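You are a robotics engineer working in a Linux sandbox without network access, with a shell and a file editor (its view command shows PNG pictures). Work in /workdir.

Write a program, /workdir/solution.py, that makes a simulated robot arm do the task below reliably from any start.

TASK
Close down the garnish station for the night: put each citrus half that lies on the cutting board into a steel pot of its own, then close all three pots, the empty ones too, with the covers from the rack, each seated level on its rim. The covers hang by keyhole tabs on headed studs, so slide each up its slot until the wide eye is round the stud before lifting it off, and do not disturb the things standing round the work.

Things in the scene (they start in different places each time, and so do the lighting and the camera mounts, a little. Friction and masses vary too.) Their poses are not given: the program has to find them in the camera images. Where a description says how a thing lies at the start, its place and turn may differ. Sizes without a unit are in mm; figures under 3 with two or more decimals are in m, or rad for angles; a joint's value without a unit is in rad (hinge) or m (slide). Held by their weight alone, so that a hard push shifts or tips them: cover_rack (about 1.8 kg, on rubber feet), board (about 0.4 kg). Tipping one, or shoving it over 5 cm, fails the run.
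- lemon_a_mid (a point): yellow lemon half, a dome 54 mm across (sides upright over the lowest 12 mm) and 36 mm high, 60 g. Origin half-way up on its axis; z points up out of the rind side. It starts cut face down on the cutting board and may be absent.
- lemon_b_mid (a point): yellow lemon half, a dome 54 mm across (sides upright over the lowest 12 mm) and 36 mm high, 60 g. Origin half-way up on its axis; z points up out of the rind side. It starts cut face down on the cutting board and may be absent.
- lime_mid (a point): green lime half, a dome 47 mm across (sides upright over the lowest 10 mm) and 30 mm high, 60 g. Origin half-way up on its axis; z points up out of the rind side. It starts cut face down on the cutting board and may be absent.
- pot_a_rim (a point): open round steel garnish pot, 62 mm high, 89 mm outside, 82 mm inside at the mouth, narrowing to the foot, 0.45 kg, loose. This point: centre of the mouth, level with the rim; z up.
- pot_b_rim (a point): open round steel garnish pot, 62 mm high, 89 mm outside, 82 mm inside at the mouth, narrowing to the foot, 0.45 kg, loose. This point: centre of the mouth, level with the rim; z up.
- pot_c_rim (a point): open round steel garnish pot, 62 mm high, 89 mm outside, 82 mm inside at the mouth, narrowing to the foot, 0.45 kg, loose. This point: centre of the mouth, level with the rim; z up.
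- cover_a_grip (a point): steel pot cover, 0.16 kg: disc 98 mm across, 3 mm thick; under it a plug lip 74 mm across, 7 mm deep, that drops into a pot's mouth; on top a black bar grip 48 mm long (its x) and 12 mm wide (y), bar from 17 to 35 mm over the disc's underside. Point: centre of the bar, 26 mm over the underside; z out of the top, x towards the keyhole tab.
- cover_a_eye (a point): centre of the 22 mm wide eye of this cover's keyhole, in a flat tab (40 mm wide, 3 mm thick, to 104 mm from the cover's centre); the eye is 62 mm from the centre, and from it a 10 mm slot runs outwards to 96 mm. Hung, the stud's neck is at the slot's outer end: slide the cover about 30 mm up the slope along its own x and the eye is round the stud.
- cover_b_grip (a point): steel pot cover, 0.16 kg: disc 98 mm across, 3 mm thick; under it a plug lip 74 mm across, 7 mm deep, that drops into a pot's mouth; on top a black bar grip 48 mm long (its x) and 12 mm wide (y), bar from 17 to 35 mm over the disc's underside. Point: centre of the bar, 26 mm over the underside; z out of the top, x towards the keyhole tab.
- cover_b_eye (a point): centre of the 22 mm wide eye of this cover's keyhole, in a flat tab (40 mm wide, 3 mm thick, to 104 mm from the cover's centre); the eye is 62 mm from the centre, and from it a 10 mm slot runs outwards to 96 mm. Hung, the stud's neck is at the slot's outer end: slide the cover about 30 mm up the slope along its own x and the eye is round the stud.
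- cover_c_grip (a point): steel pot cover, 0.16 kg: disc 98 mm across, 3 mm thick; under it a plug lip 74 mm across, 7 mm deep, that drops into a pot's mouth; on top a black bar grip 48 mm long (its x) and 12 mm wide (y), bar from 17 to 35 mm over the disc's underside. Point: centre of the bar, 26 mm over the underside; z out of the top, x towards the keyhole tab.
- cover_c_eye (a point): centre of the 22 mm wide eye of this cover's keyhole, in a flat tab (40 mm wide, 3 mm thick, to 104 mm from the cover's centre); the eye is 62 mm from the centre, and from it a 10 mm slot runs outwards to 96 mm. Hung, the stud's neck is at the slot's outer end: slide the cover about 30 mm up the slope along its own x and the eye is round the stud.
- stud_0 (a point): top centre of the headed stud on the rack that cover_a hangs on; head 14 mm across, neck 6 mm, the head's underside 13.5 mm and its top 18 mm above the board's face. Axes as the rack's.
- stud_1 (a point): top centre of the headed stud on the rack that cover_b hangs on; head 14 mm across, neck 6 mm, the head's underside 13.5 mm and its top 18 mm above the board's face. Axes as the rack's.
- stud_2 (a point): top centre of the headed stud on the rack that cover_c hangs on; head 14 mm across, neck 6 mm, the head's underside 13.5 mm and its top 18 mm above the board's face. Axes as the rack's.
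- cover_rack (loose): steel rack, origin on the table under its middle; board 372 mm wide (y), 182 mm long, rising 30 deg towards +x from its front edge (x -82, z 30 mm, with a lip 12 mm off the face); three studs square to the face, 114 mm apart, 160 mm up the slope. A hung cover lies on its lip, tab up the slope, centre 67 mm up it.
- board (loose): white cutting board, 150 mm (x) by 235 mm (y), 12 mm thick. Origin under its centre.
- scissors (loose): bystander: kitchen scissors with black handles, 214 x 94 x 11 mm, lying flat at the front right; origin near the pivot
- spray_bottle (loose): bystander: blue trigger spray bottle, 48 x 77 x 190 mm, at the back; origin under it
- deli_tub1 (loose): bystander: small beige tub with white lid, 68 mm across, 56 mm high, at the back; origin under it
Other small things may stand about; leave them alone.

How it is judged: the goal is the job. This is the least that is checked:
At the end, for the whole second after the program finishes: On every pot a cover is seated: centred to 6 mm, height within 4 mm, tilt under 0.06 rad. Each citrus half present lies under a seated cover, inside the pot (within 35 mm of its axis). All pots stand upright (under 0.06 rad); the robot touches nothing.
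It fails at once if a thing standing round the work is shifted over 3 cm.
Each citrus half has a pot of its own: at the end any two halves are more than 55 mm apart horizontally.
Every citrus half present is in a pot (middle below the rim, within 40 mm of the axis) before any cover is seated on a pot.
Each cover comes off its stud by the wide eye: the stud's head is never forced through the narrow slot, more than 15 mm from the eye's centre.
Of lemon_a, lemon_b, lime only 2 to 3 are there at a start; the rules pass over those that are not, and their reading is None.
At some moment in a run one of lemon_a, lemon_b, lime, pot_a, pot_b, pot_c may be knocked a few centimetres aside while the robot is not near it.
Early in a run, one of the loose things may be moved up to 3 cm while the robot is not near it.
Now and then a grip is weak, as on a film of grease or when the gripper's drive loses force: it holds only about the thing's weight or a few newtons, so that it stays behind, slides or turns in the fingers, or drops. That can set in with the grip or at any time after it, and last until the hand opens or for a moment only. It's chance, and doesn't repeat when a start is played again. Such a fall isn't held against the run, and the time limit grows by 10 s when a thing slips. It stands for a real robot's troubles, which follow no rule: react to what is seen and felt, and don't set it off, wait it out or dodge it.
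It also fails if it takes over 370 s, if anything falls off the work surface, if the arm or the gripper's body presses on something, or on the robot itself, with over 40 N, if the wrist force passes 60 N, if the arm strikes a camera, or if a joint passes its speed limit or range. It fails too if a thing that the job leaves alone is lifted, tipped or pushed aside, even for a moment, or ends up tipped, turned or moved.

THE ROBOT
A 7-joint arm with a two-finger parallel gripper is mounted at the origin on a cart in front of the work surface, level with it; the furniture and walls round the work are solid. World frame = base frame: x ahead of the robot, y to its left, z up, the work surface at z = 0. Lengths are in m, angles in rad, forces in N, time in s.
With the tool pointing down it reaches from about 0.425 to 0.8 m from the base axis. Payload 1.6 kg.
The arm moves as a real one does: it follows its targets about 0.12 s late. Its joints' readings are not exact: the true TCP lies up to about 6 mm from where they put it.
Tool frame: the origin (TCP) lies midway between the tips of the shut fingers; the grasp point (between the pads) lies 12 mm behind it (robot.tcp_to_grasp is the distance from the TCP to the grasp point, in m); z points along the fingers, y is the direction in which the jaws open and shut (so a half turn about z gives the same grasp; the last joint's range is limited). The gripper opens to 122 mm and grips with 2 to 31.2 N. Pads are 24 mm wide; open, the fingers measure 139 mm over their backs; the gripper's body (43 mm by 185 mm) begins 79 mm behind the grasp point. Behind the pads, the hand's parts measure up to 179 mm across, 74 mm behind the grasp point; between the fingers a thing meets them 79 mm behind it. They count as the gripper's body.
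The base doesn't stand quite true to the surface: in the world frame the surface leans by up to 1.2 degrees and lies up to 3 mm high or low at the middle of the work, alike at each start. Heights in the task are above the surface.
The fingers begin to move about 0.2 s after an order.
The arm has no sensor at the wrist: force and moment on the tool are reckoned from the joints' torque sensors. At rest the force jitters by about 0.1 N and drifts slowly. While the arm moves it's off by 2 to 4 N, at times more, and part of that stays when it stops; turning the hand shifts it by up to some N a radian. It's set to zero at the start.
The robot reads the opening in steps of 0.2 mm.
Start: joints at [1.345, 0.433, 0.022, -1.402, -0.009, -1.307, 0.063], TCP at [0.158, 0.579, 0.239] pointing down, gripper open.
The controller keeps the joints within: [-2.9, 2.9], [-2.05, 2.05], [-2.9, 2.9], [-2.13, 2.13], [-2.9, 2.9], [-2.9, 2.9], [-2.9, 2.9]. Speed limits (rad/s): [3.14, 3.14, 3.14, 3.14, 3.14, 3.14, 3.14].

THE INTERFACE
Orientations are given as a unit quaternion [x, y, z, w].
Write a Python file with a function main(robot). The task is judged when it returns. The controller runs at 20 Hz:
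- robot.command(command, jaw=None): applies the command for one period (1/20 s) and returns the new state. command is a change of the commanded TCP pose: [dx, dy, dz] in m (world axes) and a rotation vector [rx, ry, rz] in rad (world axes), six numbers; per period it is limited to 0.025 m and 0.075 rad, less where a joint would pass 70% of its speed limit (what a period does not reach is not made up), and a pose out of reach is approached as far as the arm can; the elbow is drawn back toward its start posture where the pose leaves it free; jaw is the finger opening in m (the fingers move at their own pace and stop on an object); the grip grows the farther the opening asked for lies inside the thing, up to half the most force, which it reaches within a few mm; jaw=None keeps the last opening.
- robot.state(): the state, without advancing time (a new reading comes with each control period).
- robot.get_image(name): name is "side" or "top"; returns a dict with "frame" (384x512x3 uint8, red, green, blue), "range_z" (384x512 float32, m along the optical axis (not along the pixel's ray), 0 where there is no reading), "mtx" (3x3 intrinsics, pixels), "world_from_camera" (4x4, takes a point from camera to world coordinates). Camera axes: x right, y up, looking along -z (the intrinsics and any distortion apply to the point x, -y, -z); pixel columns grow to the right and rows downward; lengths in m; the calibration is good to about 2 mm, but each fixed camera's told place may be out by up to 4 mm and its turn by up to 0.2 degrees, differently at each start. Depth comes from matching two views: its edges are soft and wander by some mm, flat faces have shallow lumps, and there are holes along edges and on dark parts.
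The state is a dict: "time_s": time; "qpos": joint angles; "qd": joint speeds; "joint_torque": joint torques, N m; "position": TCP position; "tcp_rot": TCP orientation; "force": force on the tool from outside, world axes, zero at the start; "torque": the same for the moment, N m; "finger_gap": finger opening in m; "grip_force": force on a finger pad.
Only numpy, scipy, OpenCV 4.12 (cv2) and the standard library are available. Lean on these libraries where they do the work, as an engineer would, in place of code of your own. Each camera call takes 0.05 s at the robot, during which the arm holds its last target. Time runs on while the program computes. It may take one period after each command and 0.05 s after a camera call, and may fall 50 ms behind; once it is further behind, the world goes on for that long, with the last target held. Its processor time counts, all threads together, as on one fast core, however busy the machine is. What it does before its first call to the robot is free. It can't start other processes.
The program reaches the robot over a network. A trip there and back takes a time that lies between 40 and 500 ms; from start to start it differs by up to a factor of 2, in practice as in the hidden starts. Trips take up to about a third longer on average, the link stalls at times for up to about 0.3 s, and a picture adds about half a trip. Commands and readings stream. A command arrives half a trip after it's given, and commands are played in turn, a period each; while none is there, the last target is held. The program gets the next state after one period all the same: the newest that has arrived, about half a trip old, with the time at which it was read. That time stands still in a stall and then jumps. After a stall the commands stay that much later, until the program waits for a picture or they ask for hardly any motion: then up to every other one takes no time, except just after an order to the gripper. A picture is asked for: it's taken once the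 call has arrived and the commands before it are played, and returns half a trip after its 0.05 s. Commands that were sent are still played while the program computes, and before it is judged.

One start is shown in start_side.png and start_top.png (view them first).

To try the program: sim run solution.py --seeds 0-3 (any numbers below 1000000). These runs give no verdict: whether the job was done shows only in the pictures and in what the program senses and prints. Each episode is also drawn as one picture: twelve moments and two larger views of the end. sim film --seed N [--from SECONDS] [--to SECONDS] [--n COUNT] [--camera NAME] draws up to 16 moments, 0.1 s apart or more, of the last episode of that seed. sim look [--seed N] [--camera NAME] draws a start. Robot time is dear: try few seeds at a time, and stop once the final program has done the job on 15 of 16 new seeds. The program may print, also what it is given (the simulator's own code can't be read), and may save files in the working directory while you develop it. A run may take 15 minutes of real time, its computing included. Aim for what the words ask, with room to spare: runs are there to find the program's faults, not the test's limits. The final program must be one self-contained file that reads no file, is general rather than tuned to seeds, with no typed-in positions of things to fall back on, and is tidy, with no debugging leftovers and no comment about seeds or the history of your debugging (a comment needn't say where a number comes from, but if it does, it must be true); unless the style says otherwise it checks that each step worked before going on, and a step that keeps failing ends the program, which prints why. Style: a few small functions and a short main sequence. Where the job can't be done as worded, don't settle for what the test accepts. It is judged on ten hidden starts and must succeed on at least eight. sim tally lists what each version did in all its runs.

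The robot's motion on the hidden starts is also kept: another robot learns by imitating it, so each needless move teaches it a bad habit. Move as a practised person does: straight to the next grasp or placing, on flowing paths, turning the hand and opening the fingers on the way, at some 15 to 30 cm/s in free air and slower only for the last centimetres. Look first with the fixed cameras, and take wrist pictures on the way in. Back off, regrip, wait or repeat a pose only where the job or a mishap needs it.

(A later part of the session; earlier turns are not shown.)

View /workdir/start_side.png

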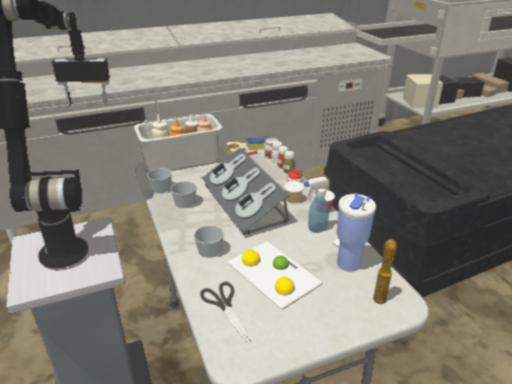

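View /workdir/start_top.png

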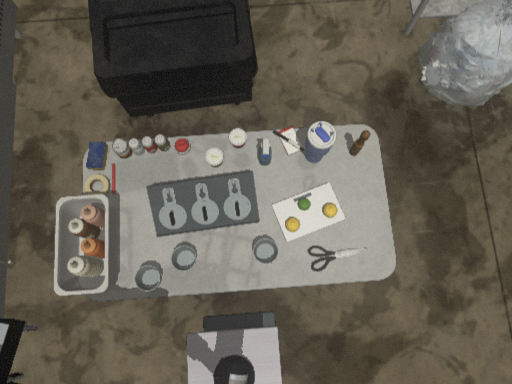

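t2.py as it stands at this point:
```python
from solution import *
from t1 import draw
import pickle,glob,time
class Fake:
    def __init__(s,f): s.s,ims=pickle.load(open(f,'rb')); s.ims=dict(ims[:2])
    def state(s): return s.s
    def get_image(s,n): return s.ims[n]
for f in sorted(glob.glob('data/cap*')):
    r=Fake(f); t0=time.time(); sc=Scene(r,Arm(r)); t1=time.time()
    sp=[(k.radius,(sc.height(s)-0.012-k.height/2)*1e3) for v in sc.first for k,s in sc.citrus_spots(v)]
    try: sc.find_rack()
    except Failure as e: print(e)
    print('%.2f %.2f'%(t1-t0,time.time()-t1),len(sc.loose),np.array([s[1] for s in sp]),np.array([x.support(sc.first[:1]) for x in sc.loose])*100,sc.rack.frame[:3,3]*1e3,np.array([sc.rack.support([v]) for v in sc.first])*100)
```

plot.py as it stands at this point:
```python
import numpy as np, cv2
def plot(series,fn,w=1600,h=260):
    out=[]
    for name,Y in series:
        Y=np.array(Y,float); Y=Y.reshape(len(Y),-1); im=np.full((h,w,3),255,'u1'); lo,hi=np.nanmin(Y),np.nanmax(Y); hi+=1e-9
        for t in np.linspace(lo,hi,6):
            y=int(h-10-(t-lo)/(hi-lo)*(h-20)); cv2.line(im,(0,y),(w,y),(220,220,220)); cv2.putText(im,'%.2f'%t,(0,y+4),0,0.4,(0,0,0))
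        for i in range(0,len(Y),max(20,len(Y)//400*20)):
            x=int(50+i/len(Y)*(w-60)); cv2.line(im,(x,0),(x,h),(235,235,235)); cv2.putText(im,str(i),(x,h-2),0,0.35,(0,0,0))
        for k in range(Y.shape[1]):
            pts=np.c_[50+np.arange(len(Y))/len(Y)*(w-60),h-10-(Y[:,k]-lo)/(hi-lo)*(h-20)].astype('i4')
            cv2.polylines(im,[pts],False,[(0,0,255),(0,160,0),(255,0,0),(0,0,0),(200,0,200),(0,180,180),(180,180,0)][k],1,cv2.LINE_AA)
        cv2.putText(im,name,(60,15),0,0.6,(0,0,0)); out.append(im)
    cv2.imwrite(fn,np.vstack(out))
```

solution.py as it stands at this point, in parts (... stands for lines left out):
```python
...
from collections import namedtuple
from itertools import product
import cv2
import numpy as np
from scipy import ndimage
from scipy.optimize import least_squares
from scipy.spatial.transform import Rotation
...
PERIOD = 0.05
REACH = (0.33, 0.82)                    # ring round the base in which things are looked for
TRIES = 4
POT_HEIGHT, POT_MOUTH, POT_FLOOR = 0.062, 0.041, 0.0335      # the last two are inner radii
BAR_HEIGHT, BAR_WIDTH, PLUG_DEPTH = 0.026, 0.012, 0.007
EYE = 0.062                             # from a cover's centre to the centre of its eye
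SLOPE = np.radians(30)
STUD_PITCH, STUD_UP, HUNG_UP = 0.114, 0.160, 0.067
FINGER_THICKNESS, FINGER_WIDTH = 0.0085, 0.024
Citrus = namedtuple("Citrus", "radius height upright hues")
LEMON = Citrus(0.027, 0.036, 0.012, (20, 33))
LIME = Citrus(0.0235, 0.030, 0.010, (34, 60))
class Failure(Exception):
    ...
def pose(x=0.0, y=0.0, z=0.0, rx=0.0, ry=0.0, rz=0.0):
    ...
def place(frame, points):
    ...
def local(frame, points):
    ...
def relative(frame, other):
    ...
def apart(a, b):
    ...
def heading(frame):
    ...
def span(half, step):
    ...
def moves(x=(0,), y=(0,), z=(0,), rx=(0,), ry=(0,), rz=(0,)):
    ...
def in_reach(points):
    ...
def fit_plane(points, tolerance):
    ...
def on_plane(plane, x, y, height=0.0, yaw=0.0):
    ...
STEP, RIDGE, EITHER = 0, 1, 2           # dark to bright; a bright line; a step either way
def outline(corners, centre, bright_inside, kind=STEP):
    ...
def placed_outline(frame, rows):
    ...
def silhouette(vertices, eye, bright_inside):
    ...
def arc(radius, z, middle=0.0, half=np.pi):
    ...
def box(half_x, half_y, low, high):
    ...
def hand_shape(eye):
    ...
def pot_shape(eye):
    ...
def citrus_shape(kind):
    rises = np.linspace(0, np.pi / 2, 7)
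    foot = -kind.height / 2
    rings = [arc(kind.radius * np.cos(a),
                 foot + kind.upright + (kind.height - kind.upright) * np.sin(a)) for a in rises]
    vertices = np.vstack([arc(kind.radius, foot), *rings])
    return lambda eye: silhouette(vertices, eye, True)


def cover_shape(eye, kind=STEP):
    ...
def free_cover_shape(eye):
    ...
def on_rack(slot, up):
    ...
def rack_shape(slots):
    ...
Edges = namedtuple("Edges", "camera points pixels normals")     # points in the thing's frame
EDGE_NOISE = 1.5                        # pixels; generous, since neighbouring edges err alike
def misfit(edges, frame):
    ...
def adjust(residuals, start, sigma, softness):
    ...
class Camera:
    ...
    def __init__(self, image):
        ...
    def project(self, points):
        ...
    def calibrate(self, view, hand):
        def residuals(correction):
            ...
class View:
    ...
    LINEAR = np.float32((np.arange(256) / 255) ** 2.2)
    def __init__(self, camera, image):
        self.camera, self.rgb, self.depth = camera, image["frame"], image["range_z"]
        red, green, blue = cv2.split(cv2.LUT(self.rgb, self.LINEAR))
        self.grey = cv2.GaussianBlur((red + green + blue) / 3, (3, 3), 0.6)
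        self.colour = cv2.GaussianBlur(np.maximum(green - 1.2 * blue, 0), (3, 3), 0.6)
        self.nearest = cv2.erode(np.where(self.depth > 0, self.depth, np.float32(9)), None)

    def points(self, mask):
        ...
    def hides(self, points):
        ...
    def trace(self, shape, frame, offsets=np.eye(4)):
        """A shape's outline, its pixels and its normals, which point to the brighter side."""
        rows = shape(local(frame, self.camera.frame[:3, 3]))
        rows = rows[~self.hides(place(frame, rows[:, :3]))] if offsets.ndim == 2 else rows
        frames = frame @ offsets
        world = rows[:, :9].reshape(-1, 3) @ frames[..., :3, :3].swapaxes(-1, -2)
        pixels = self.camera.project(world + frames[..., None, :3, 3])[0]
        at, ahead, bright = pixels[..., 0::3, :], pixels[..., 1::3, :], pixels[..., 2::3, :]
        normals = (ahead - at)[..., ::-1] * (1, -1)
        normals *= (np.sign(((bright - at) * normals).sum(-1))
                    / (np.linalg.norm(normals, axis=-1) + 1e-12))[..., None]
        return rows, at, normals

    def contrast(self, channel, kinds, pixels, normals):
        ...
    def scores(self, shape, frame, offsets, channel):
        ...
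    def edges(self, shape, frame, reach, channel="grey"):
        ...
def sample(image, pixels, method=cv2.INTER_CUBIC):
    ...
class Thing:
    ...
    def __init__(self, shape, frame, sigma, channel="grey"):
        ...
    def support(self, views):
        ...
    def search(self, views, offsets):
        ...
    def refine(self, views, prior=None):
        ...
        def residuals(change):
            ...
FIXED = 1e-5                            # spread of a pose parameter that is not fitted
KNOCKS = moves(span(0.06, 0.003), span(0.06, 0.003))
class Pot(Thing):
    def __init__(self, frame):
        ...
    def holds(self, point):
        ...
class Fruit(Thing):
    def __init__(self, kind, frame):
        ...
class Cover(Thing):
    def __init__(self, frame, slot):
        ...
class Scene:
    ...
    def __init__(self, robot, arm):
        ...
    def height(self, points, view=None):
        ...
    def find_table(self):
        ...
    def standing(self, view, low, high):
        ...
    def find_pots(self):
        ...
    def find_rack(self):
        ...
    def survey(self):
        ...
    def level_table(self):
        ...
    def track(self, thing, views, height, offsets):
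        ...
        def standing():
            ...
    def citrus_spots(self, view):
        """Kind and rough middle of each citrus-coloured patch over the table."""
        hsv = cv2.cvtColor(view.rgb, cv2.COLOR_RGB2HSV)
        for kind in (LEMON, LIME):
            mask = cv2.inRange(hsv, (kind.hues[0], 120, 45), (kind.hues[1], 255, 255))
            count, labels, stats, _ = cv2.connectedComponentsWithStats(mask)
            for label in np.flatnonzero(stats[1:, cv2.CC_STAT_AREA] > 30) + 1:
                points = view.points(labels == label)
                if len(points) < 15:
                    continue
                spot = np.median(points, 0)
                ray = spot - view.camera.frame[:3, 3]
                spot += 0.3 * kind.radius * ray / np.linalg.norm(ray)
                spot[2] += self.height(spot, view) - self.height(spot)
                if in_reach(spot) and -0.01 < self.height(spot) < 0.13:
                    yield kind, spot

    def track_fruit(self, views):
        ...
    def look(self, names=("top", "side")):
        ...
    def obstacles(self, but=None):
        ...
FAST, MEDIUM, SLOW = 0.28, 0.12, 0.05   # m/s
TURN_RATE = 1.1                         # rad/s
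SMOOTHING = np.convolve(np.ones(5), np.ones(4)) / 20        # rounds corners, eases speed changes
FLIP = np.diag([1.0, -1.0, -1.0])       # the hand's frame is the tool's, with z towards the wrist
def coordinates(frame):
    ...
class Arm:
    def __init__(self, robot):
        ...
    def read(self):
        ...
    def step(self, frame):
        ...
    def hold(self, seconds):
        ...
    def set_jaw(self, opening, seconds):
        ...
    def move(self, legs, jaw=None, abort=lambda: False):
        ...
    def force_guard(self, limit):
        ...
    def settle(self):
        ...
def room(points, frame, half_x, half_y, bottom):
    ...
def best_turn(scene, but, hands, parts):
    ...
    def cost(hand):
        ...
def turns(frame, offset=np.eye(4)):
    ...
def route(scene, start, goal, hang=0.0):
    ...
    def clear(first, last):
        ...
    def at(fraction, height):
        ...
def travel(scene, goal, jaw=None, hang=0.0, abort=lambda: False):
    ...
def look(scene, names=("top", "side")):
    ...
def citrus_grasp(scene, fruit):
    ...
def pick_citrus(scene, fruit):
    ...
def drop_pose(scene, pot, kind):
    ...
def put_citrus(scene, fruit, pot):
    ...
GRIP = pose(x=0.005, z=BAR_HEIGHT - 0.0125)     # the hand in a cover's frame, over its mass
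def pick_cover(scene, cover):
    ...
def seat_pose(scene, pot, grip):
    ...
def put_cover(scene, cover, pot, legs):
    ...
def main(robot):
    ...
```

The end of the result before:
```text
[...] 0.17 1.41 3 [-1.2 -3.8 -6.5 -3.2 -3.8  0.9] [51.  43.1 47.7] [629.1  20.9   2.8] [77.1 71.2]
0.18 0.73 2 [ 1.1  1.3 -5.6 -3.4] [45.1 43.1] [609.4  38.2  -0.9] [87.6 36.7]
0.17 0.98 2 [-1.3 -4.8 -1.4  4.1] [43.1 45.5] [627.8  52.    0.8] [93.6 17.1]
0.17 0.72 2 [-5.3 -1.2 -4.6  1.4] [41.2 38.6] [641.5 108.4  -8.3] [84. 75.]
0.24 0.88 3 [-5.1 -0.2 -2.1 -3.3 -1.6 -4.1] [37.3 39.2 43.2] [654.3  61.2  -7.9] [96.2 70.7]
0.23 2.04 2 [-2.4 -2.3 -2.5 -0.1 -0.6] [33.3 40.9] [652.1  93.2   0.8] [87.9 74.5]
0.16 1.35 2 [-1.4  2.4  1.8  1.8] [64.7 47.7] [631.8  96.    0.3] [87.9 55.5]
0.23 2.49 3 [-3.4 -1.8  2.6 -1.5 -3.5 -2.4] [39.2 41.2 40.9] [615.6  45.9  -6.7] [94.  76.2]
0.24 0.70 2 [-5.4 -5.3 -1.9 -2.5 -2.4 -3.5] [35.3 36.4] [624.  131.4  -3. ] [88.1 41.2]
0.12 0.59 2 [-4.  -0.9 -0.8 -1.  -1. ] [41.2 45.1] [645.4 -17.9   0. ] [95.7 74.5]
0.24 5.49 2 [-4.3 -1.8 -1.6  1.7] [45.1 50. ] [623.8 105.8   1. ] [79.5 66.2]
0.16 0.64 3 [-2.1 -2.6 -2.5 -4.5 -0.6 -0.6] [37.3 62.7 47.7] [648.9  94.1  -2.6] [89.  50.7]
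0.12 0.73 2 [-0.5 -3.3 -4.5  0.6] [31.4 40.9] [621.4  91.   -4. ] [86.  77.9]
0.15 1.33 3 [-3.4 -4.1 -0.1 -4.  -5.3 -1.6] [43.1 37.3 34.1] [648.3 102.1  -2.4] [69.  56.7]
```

```bash
cd /workdir; python3 - <<'E'
import re
s=open('part1.py').read()
s=s.replace("self.colour = cv2.GaussianBlur(np.maximum(green - 1.2 * blue, 0), (3, 3), 0.6)","self.blue = cv2.GaussianBlur(blue, (3, 3), 0.6)      # citrus is dark in it, however lit")
s=s.replace("return lambda eye: silhouette(vertices, eye, True)","return lambda eye: silhouette(vertices, eye, False)")
s=s.replace("""        rows = rows[~self.hides(place(frame, rows[:, :3]))] if offsets.ndim == 2 else rows
""","""        if offsets.ndim == 2:
            rows = rows[~self.hides(place(frame, rows[:, :3]))]
        else:
            rows = rows[::len(rows) // 60 + 1]
""")
open('part1.py','w').write(s)
s=open('part2.py').read()
s=s.replace('"colour")','"blue")')
open('part2.py','w').write(s)
E
cat part1.py part2.py > solution.py; sed -i 's/time.time()/time.process_time()/g' t2.py; OMP_NUM_THREADS=1 python3 t2.py
```

```text
0.18 0.26 3 [ -3.7  -4.5   0.6 -11.3  -5.2  -4.2  -5.6] [ 86.3  98.  100. ] [643.  110.   -0.1] [90.  10.5]
0.21 0.20 3 [-3.1 -3.  -3.3 -1.2 -2.8 -0.2] [100. 100. 100.] [638.4 -71.6  -4.9] [95.2 76.7]
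0.19 0.19 3 [-1.2 -3.8 -6.5 -3.2 -3.8  0.9] [76.5 80.4 79.5] [629.1  20.9   2.8] [77.1 71.2]
0.11 0.17 2 [ 1.1  1.3 -5.6 -3.4] [ 94.1 100. ] [609.4  38.2  -0.9] [87.6 36.7]
0.12 0.17 2 [-1.3 -4.8 -1.4  4.1] [ 84.3 100. ] [627.8  52.    0.8] [93.6 17.1]
0.11 0.18 2 [-5.3 -1.2 -4.6  1.4] [100. 100.] [641.5 108.4  -8.3] [83.6 75.5]
0.16 0.20 3 [-5.1 -0.2 -2.1 -3.3 -1.6 -4.1] [ 94.1 100.   93.2] [654.3  61.2  -7.9] [96.2 70.7]
0.12 0.17 2 [-2.4 -2.3 -2.5 -0.1 -0.6] [100. 100.] [652.3  93.3   0.8] [87.9 73.1]
0.12 0.18 2 [-1.4  2.4  1.8  1.8] [94.1 93.2] [631.7  96.    0.2] [88.3 54.8]
0.16 0.19 3 [-3.4 -1.8  2.6 -1.5 -3.5 -2.4] [ 96.1 100.  100. ] [615.7  46.   -6.8] [93.6 75.7]
0.15 0.17 3 [-5.4 -5.3 -1.9 -2.5 -2.4 -3.5] [ 90.2 100.  100. ] [624.  131.4  -3. ] [88.1 41.2]
0.13 0.20 2 [-4.  -0.9 -0.8 -1.  -1. ] [100. 100.] [645.4 -17.9   0. ] [95.7 74.5]
0.12 0.24 2 [-4.3 -1.8 -1.6  1.7] [100. 100.] [623.8 105.8   1. ] [79.5 66.2]
0.17 0.18 3 [-2.1 -2.6 -2.5 -4.5 -0.6 -0.6] [ 92.2 100.  100. ] [648.9  94.1  -2.6] [89.  50.7]
0.12 0.19 2 [-0.5 -3.3 -4.5  0.6] [100. 100.] [621.4  91.   -4. ] [86.  77.9]
0.15 0.18 3 [-3.4 -4.1 -0.1 -4.  -5.3 -1.6] [ 82.4 100.  100. ] [649.6 102.1  -2. ] [82.6 40.7]
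```

```bash
cd /workdir; cat > t3.py <<'E'
from solution import *
import pickle,glob
for f in sorted(glob.glob('data/cap*')):
    s,ims=pickle.load(open(f,'rb'))
    for n,im in ims[:2]:
        v=View(Camera(im),im); hsv=cv2.cvtColor(v.rgb,cv2.COLOR_RGB2HSV); mask=cv2.inRange(hsv,(18,70,45),(65,255,255))
        c,l,st,_=cv2.connectedComponentsWithStats(mask); o=[]
        for k in range(1,c):
            if st[k,4]>25:
                p=v.points(l==k)
                if len(p)>5:
                    p=np.median(p,0)
                    if in_reach(p) and -0.02<p[2]<0.15: o.append((int(st[k,4]),np.median(hsv[l==k],0).astype(int).tolist(),int(p[2]*1e3)))
        print(n,o)
E
python3 t3.py; sed -i 's/(kind.hues\[0\], 120, 45)/(kind.hues[0], 85, 45)/' part2.py; cat part1.py part2.py > solution.py; sim run dev.py --seeds 0-1
```

```text
top [(181, [23, 167, 200], 33), (182, [23, 167, 199], 32), (123, [45, 153, 127], 34)]
side [(169, [22, 92, 189], 19), (136, [22, 121, 128], 23), (183, [42, 206, 159], 26), (283, [26, 243, 231], 29), (320, [26, 243, 230], 31)]
top [(117, [46, 148, 129], 35), (170, [24, 164, 202], 39), (176, [24, 164, 201], 41)]
side [(102, [22, 111, 108], 18), (279, [25, 242, 223], 30), (203, [43, 191, 148], 28), (357, [26, 242, 224], 30)]
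top [(115, [46, 147, 135], 32), (166, [24, 162, 218], 42), (171, [24, 162, 216], 39)]
side [(101, [23, 108, 132], 31), (254, [26, 241, 219], 30), (191, [43, 190, 148], 31), (309, [26, 242, 223], 31)]
top [(173, [24, 163, 209], 46), (177, [24, 163, 208], 47)]
side [(120, [23, 111, 120], 16), (252, [25, 241, 216], 25), (297, [25, 241, 218], 27)]
top [(29, [24, 72, 142], 16), (168, [25, 162, 203], 35), (110, [46, 153, 139], 28)]
side [(151, [44, 136, 170], 29), (264, [26, 181, 233], 30)]
top [(32, [25, 77, 90], 14), (168, [26, 157, 219], 34), (111, [45, 152, 149], 34)]
side [(82, [21, 71, 181], 140), (173, [21, 91, 194], 11), (146, [21, 102, 125], 18), (174, [42, 139, 174], 30), (304, [26, 187, 237], 29)]
top [(116, [45, 149, 132], 38), (174, [23, 164, 212], 41), (171, [23, 164, 213], 47)]
side [(205, [22, 90, 166], 7), (39, [22, 94, 101], 24), (273, [25, 243, 224], 31), (181, [42, 206, 147], 27), (316, [25, 243, 223], 35)]
top [(162, [26, 158, 207], 37), (107, [45, 152, 142], 34)]
side [(91, [21, 120, 96], 27), (154, [41, 207, 165], 29), (268, [27, 244, 237], 31)]
top [(119, [46, 149, 126], 26), (170, [24, 163, 201], 27)]
side [(98, [22, 99, 141], 19), (240, [24, 172, 200], 37), (169, [44, 114, 145], 29)]
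top [(178, [26, 137, 208], 31), (115, [46, 116, 150], 31), (185, [27, 137, 208], 34)]
side [(129, [23, 117, 99], 14), (176, [43, 204, 156], 27), (307, [26, 243, 222], 32), (337, [26, 243, 225], 30)]
top [(162, [24, 163, 206], 30), (162, [24, 163, 207], 31), (110, [46, 152, 137], 30)]
side [(122, [23, 111, 102], 15), (229, [27, 243, 236], 27), (241, [27, 243, 236], 27), (184, [43, 198, 168], 22)]
top [(164, [26, 138, 182], 39), (168, [26, 138, 181], 43), (108, [47, 114, 133], 38)]
side [(52, [22, 107, 114], 32), (257, [26, 242, 223], 34), (291, [25, 242, 223], 33), (210, [43, 203, 154], 30)]
top [(166, [23, 149, 220], 29), (107, [45, 127, 142], 27)]
side [(132, [22, 88, 182], 16), (145, [21, 102, 138], 23), (262, [24, 176, 229], 34), (184, [42, 131, 162], 32)]
top [(167, [24, 147, 202], 30), (166, [24, 147, 201], 30), (113, [47, 117, 136], 25)]
side [(110, [23, 111, 122], 13), (248, [27, 243, 235], 25), (276, [27, 243, 233], 29), (199, [43, 196, 167], 26)]
top [(170, [27, 156, 213], 28), (108, [46, 151, 152], 22)]
side [(177, [23, 84, 186], 14), (126, [22, 97, 109], 18), (139, [45, 147, 158], 30), (252, [26, 193, 224], 27)]
top [(171, [25, 164, 182], 32), (170, [25, 164, 183], 31), (114, [46, 154, 122], 32)]
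side [(106, [23, 79, 109], 15), (221, [27, 241, 235], 27), (238, [27, 195, 235], 25), (175, [44, 167, 169], 26)]
seed 0: ran (61.67 s, 4.93 s of it while the program computed)
  peaks (forces smoothed over 0.04 s; joint_speed as a share of its limit): {'wrist_N': 34.12, 'joint_speed': 0.37}
  printed:
    t6.2 cpu1.52 pots [421.  -95.2  59.5] [415.  101.   59.6] [373.  260.5  59.9] rack [606.5  38.   -6.3] loose [ 537.9 -382.    27.2] [ 577.5 -284.5   26. ]
    t11.7 cpu1.73 pots [420.8 -97.3  61.2] [414.4  98.   61.8] [372.2 256.6  62.6] rack [605.7  35.9  -4.7] loose [ 538.2 -382.9   27.2] [ 576.3 -283.    26. ] [804.6   2.5  13.2]
    t16.7 cpu0.74 pots [421.  -97.4  60.3] [414.8  98.   60.8] [372.9 256.6  61.6] rack [606.7  36.   -6.9] loose [ 538.4 -383.2   25.3] [ 576.7 -283.2   24.1] [808.   11.   12.5]
    t22.4 cpu1.57 pots [420.4 -97.1  60.2] [414.1  98.4  61. ] [372.1 257.1  61.8] rack [606.1  36.3  -6.7] loose [ 537.8 -382.9   24.9] [ 576.1 -283.    23.8] [765.5 -31.8   8.8]
    t26.7 cpu1.57 pots [419.9 -97.2  60.4] [413.5  98.   61.2] [371.5 256.5  62.1] rack [605.4  36.1  -6.7] loose [ 537.5 -382.7   24.8] [ 575.7 -282.9   23.8] [764.7 -31.3   8.8]
    t30.0 cpu1.21 pots [419.8 -97.3  60.5] [413.4  97.8  61.3] [371.3 256.3  62.2] rack [605.3  36.   -6.6] loose [ 537.5 -382.9   24.9] [ 575.7 -283.    23.9]
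    t33.6 cpu1.86 pots [419.8 -97.1  60.6] [413.4  97.9  61.6] [371.4 256.3  62.4] rack [605.2  36.   -6.3] loose [ 537.4 -382.6   24.9] [ 575.6 -282.8   24. ] [763.7 -31.6   9.6]
    t38.3 cpu1.63 pots [419.8 -97.1  60.6] [413.3  97.1  61.9] [371.3 255.3  62.9] rack [604.9  35.4  -6. ] loose [ 537.3 -382.6   25. ] [ 575.5 -282.9   24.2] [763.5 -31.9  10.1]
    t41.5 cpu1.50 pots [419.8 -97.1  60.6] [413.5  97.3  61.8] [371.5 255.5  62.8] rack [604.9  35.4  -6. ] loose [ 537.4 -382.7   25.1] [ 575.5 -283.    24.2]
    t45.2 cpu1.95 pots [419.8 -97.1  60.6] [413.5  97.3  62.1] [371.6 255.4  63.1] rack [604.9  35.3  -5.7] loose [ 575.5 -282.9   24.3] [ 540.  -386.1    8.8] [763.2 -32.3  10.9] [ 453.2 -374.    20. ]
    t49.8 cpu1.55 pots [419.8 -97.1  60.6] [413.5  97.3  62.1] [371.7 255.   63.3] rack [604.8  35.1  -5.5] loose [ 575.5 -282.9   24.4] [ 455.  -369.9   15.8] [763.3 -32.3  10.6]
    t53.1 cpu0.54 pots [419.8 -97.1  60.6] [413.5  97.3  62.1] [372.  255.5  63. ] rack [604.8  35.1  -5.5] loose [ 575.5 -283.    24.4] [ 455.2 -369.8   15.6]
    t56.4 cpu1.14 pots [419.8 -97.1  60.6] [413.5  97.3  62.1] [372.1 255.8  62.8] rack [604.8  35.1  -5.5] loose [ 575.5 -282.9   24.5] [ 455.2 -369.7   15.7] [763.2 -32.3  10.7]
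    t60.0 cpu0.54 pots [419.8 -97.1  60.6] [413.5  97.3  62.1] [372.1 255.8  62.8] rack [604.8  35.1  -5.5] loose [ 575.3 -283.    24.5] [ 455.  -369.8   15.8] [763.2 -32.3  10.7]
    key 0.32588
seed 1: ran (71.56 s, 6.28 s of it while the program computed)
  peaks (forces smoothed over 0.04 s; joint_speed as a share of its limit): {'wrist_N': 22.51, 'joint_speed': 0.37}
  printed:
    t5.4 cpu2.23 pots [ 431.6 -143.    59.9] [448.3  55.2  58.7] [414.  308.3  59. ] rack [645.  105.4  -7.6] loose [ 588.4 -322.9   24.9] [ 556.8 -399.3   25.2] [ 521.  -292.7   23.6] [687.2 447.1  14.8]
    t11.4 cpu1.25 pots [ 432.1 -144.6   61.7] [449.3  52.5  61.3] [415.5 304.1  61.8] rack [645.2 102.   -5. ] loose [ 588.2 -324.    25.5] [ 556.8 -400.    26. ] [687.9 441.9  18.2] [791.4  -8.   15.7]
    t17.2 cpu1.10 pots [ 432.1 -144.6   61.8] [449.3  52.4  61.4] [415.6 303.9  62.2] rack [645.4 102.   -5.3] loose [ 588.2 -324.    25.2] [ 556.7 -400.    25.7] [677.9 464.3  11.9] [789.7  -8.3  14.2]
    t23.3 cpu1.23 pots [ 431.8 -144.3   61.6] [448.7  52.7  61.2] [414.9 304.   62.1] rack [645.1 102.8  -5.9] loose [ 588.1 -323.6   24.7] [ 556.7 -399.6   25.3] [685.2 444.9  15. ] [790.1  -8.8  15.7]
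    t28.4 cpu1.33 pots [ 431.9 -144.3   61.6] [448.7  52.7  61.2] [415.  304.   62.2] rack [645.2 102.8  -5.9] loose [ 588.2 -323.6   24.7] [ 556.7 -399.6   25.3] [677.4 461.1  11.9] [790.9  -6.6  13. ]
    t35.1 cpu2.05 pots [ 431.4 -144.5   61.8] [448.1  52.6  61.3] [414.4 304.   62.2] rack [644.9 102.8  -5.9] loose [ 587.8 -323.9   24.8] [ 556.3 -400.    25.4] [684.7 445.2  14.5] [790.1  -8.4  15. ]
    t39.2 cpu1.95 pots [ 431.1 -144.6   61.8] [410.4 107.9  63.9] [413.8 303.9  62.3] rack [644.6 102.9  -6.2] loose [ 587.5 -323.8   24.7] [ 556.1 -399.9   25.3] [790.9  -7.5  13.7]
    t42.4 cpu1.41 pots [ 431.1 -144.7   61.9] [410.8 107.7  64.2] [413.9 303.8  62.3] rack [644.6 102.7  -6.1] loose [ 587.5 -324.    24.8] [ 556.  -400.    25.5]
    t45.5 cpu2.11 pots [ 431.1 -144.8   62. ] [410.7 107.7  63.2] [413.8 303.8  62.4] rack [644.5 102.7  -6.1] loose [ 587.5 -324.    24.9] [ 556.  -400.1   25.5] [687.  442.7  16.6] [790.4  -7.9  14.2]
    t49.7 cpu1.80 pots [ 431.1 -144.8   62. ] [410.7 107.7  62.6] [414.1 303.5  62.5] rack [644.4 102.2  -5.9] loose [ 587.4 -324.2   25. ] [ 555.9 -400.2   25.6] [790.9  -8.2  14.5]
    t52.8 cpu1.57 pots [ 431.1 -144.8   62. ] [410.9 107.7  62.6] [414.3 303.5  62.5] rack [644.5 102.1  -5.8] loose [ 587.4 -324.2   25. ] [ 555.9 -400.3   25.6]
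    t55.8 cpu2.25 pots [ 431.1 -144.8   62. ] [411.  107.7  62.7] [414.4 303.5  62.6] rack [644.5 102.   -5.7] loose [ 587.3 -324.2   25. ] [ 555.8 -400.2   25.6] [686.4 442.6  16.3] [789.4 -11.1  17. ]
    t59.9 cpu1.97 pots [ 431.1 -144.8   62. ] [411.  107.7  62.7] [414.9 303.4  62.7] rack [644.5 101.6  -5.4] loose [ 587.1 -324.3   25.1] [ 555.6 -400.2   25.6] [790.3  -8.4  14.9]
    t63.0 cpu1.09 pots [ 431.1 -144.8   62. ] [411.  107.7  62.7] [414.9 303.7  62.5] rack [644.5 101.6  -5.4] loose [ 587.2 -324.2   25.1] [ 555.6 -400.2   25.6]
    t66.5 cpu1.44 pots [ 431.1 -144.8   62. ] [411.  107.7  62.7] [414.9 303.8  62.5] rack [644.5 101.6  -5.4] loose [ 587.1 -324.2   25.1] [ 555.6 -400.2   25.7] [675.1 449.2  16.2] [790.5  -8.7  14.6]
    t69.8 cpu1.24 pots [ 431.1 -144.8   62. ] [411.  107.7  62.7] [414.9 303.8  62.5] rack [644.5 101.6  -5.4] loose [ 586.9 -324.5   25.3] [ 555.3 -400.5   25.9] [687.9 441.6  18. ] [790.8  -9.4  15.4]
    key 0.32808
seed 0 drawn, picture: /workdir/pics/film_19_0.png
seed 1 drawn, picture: /workdir/pics/film_19_1.png
2 run
```

View /workdir/pics/film_19_0.png

View /workdir/pics/film_19_1.png

```bash
cd /workdir; cat > pl.py <<'E'
import pickle,sys,numpy as np
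from plot import plot
log=pickle.load(open('data/run_%s.pkl'%sys.argv[1],'rb'))
a,b=(float(sys.argv[2]),float(sys.argv[3])) if len(sys.argv)>2 else (0,1e9)
C=[l for l in log if l[0]=='cmd' and a<l[3]['time_s']<b]
S=lambda k:np.array([c[3][k] for c in C])
plot([('t',S('time_s')),('z',S('position')[:,2]*1e3),('xy',S('position')[:,:2]),('f',S('force')),('tq',S('torque')),('gap, grip',np.c_[S('finger_gap')*1e3,S('grip_force')])],'pics/p.png',w=1900)
E
python3 pl.py 0.32808
```

View /workdir/pics/p.png

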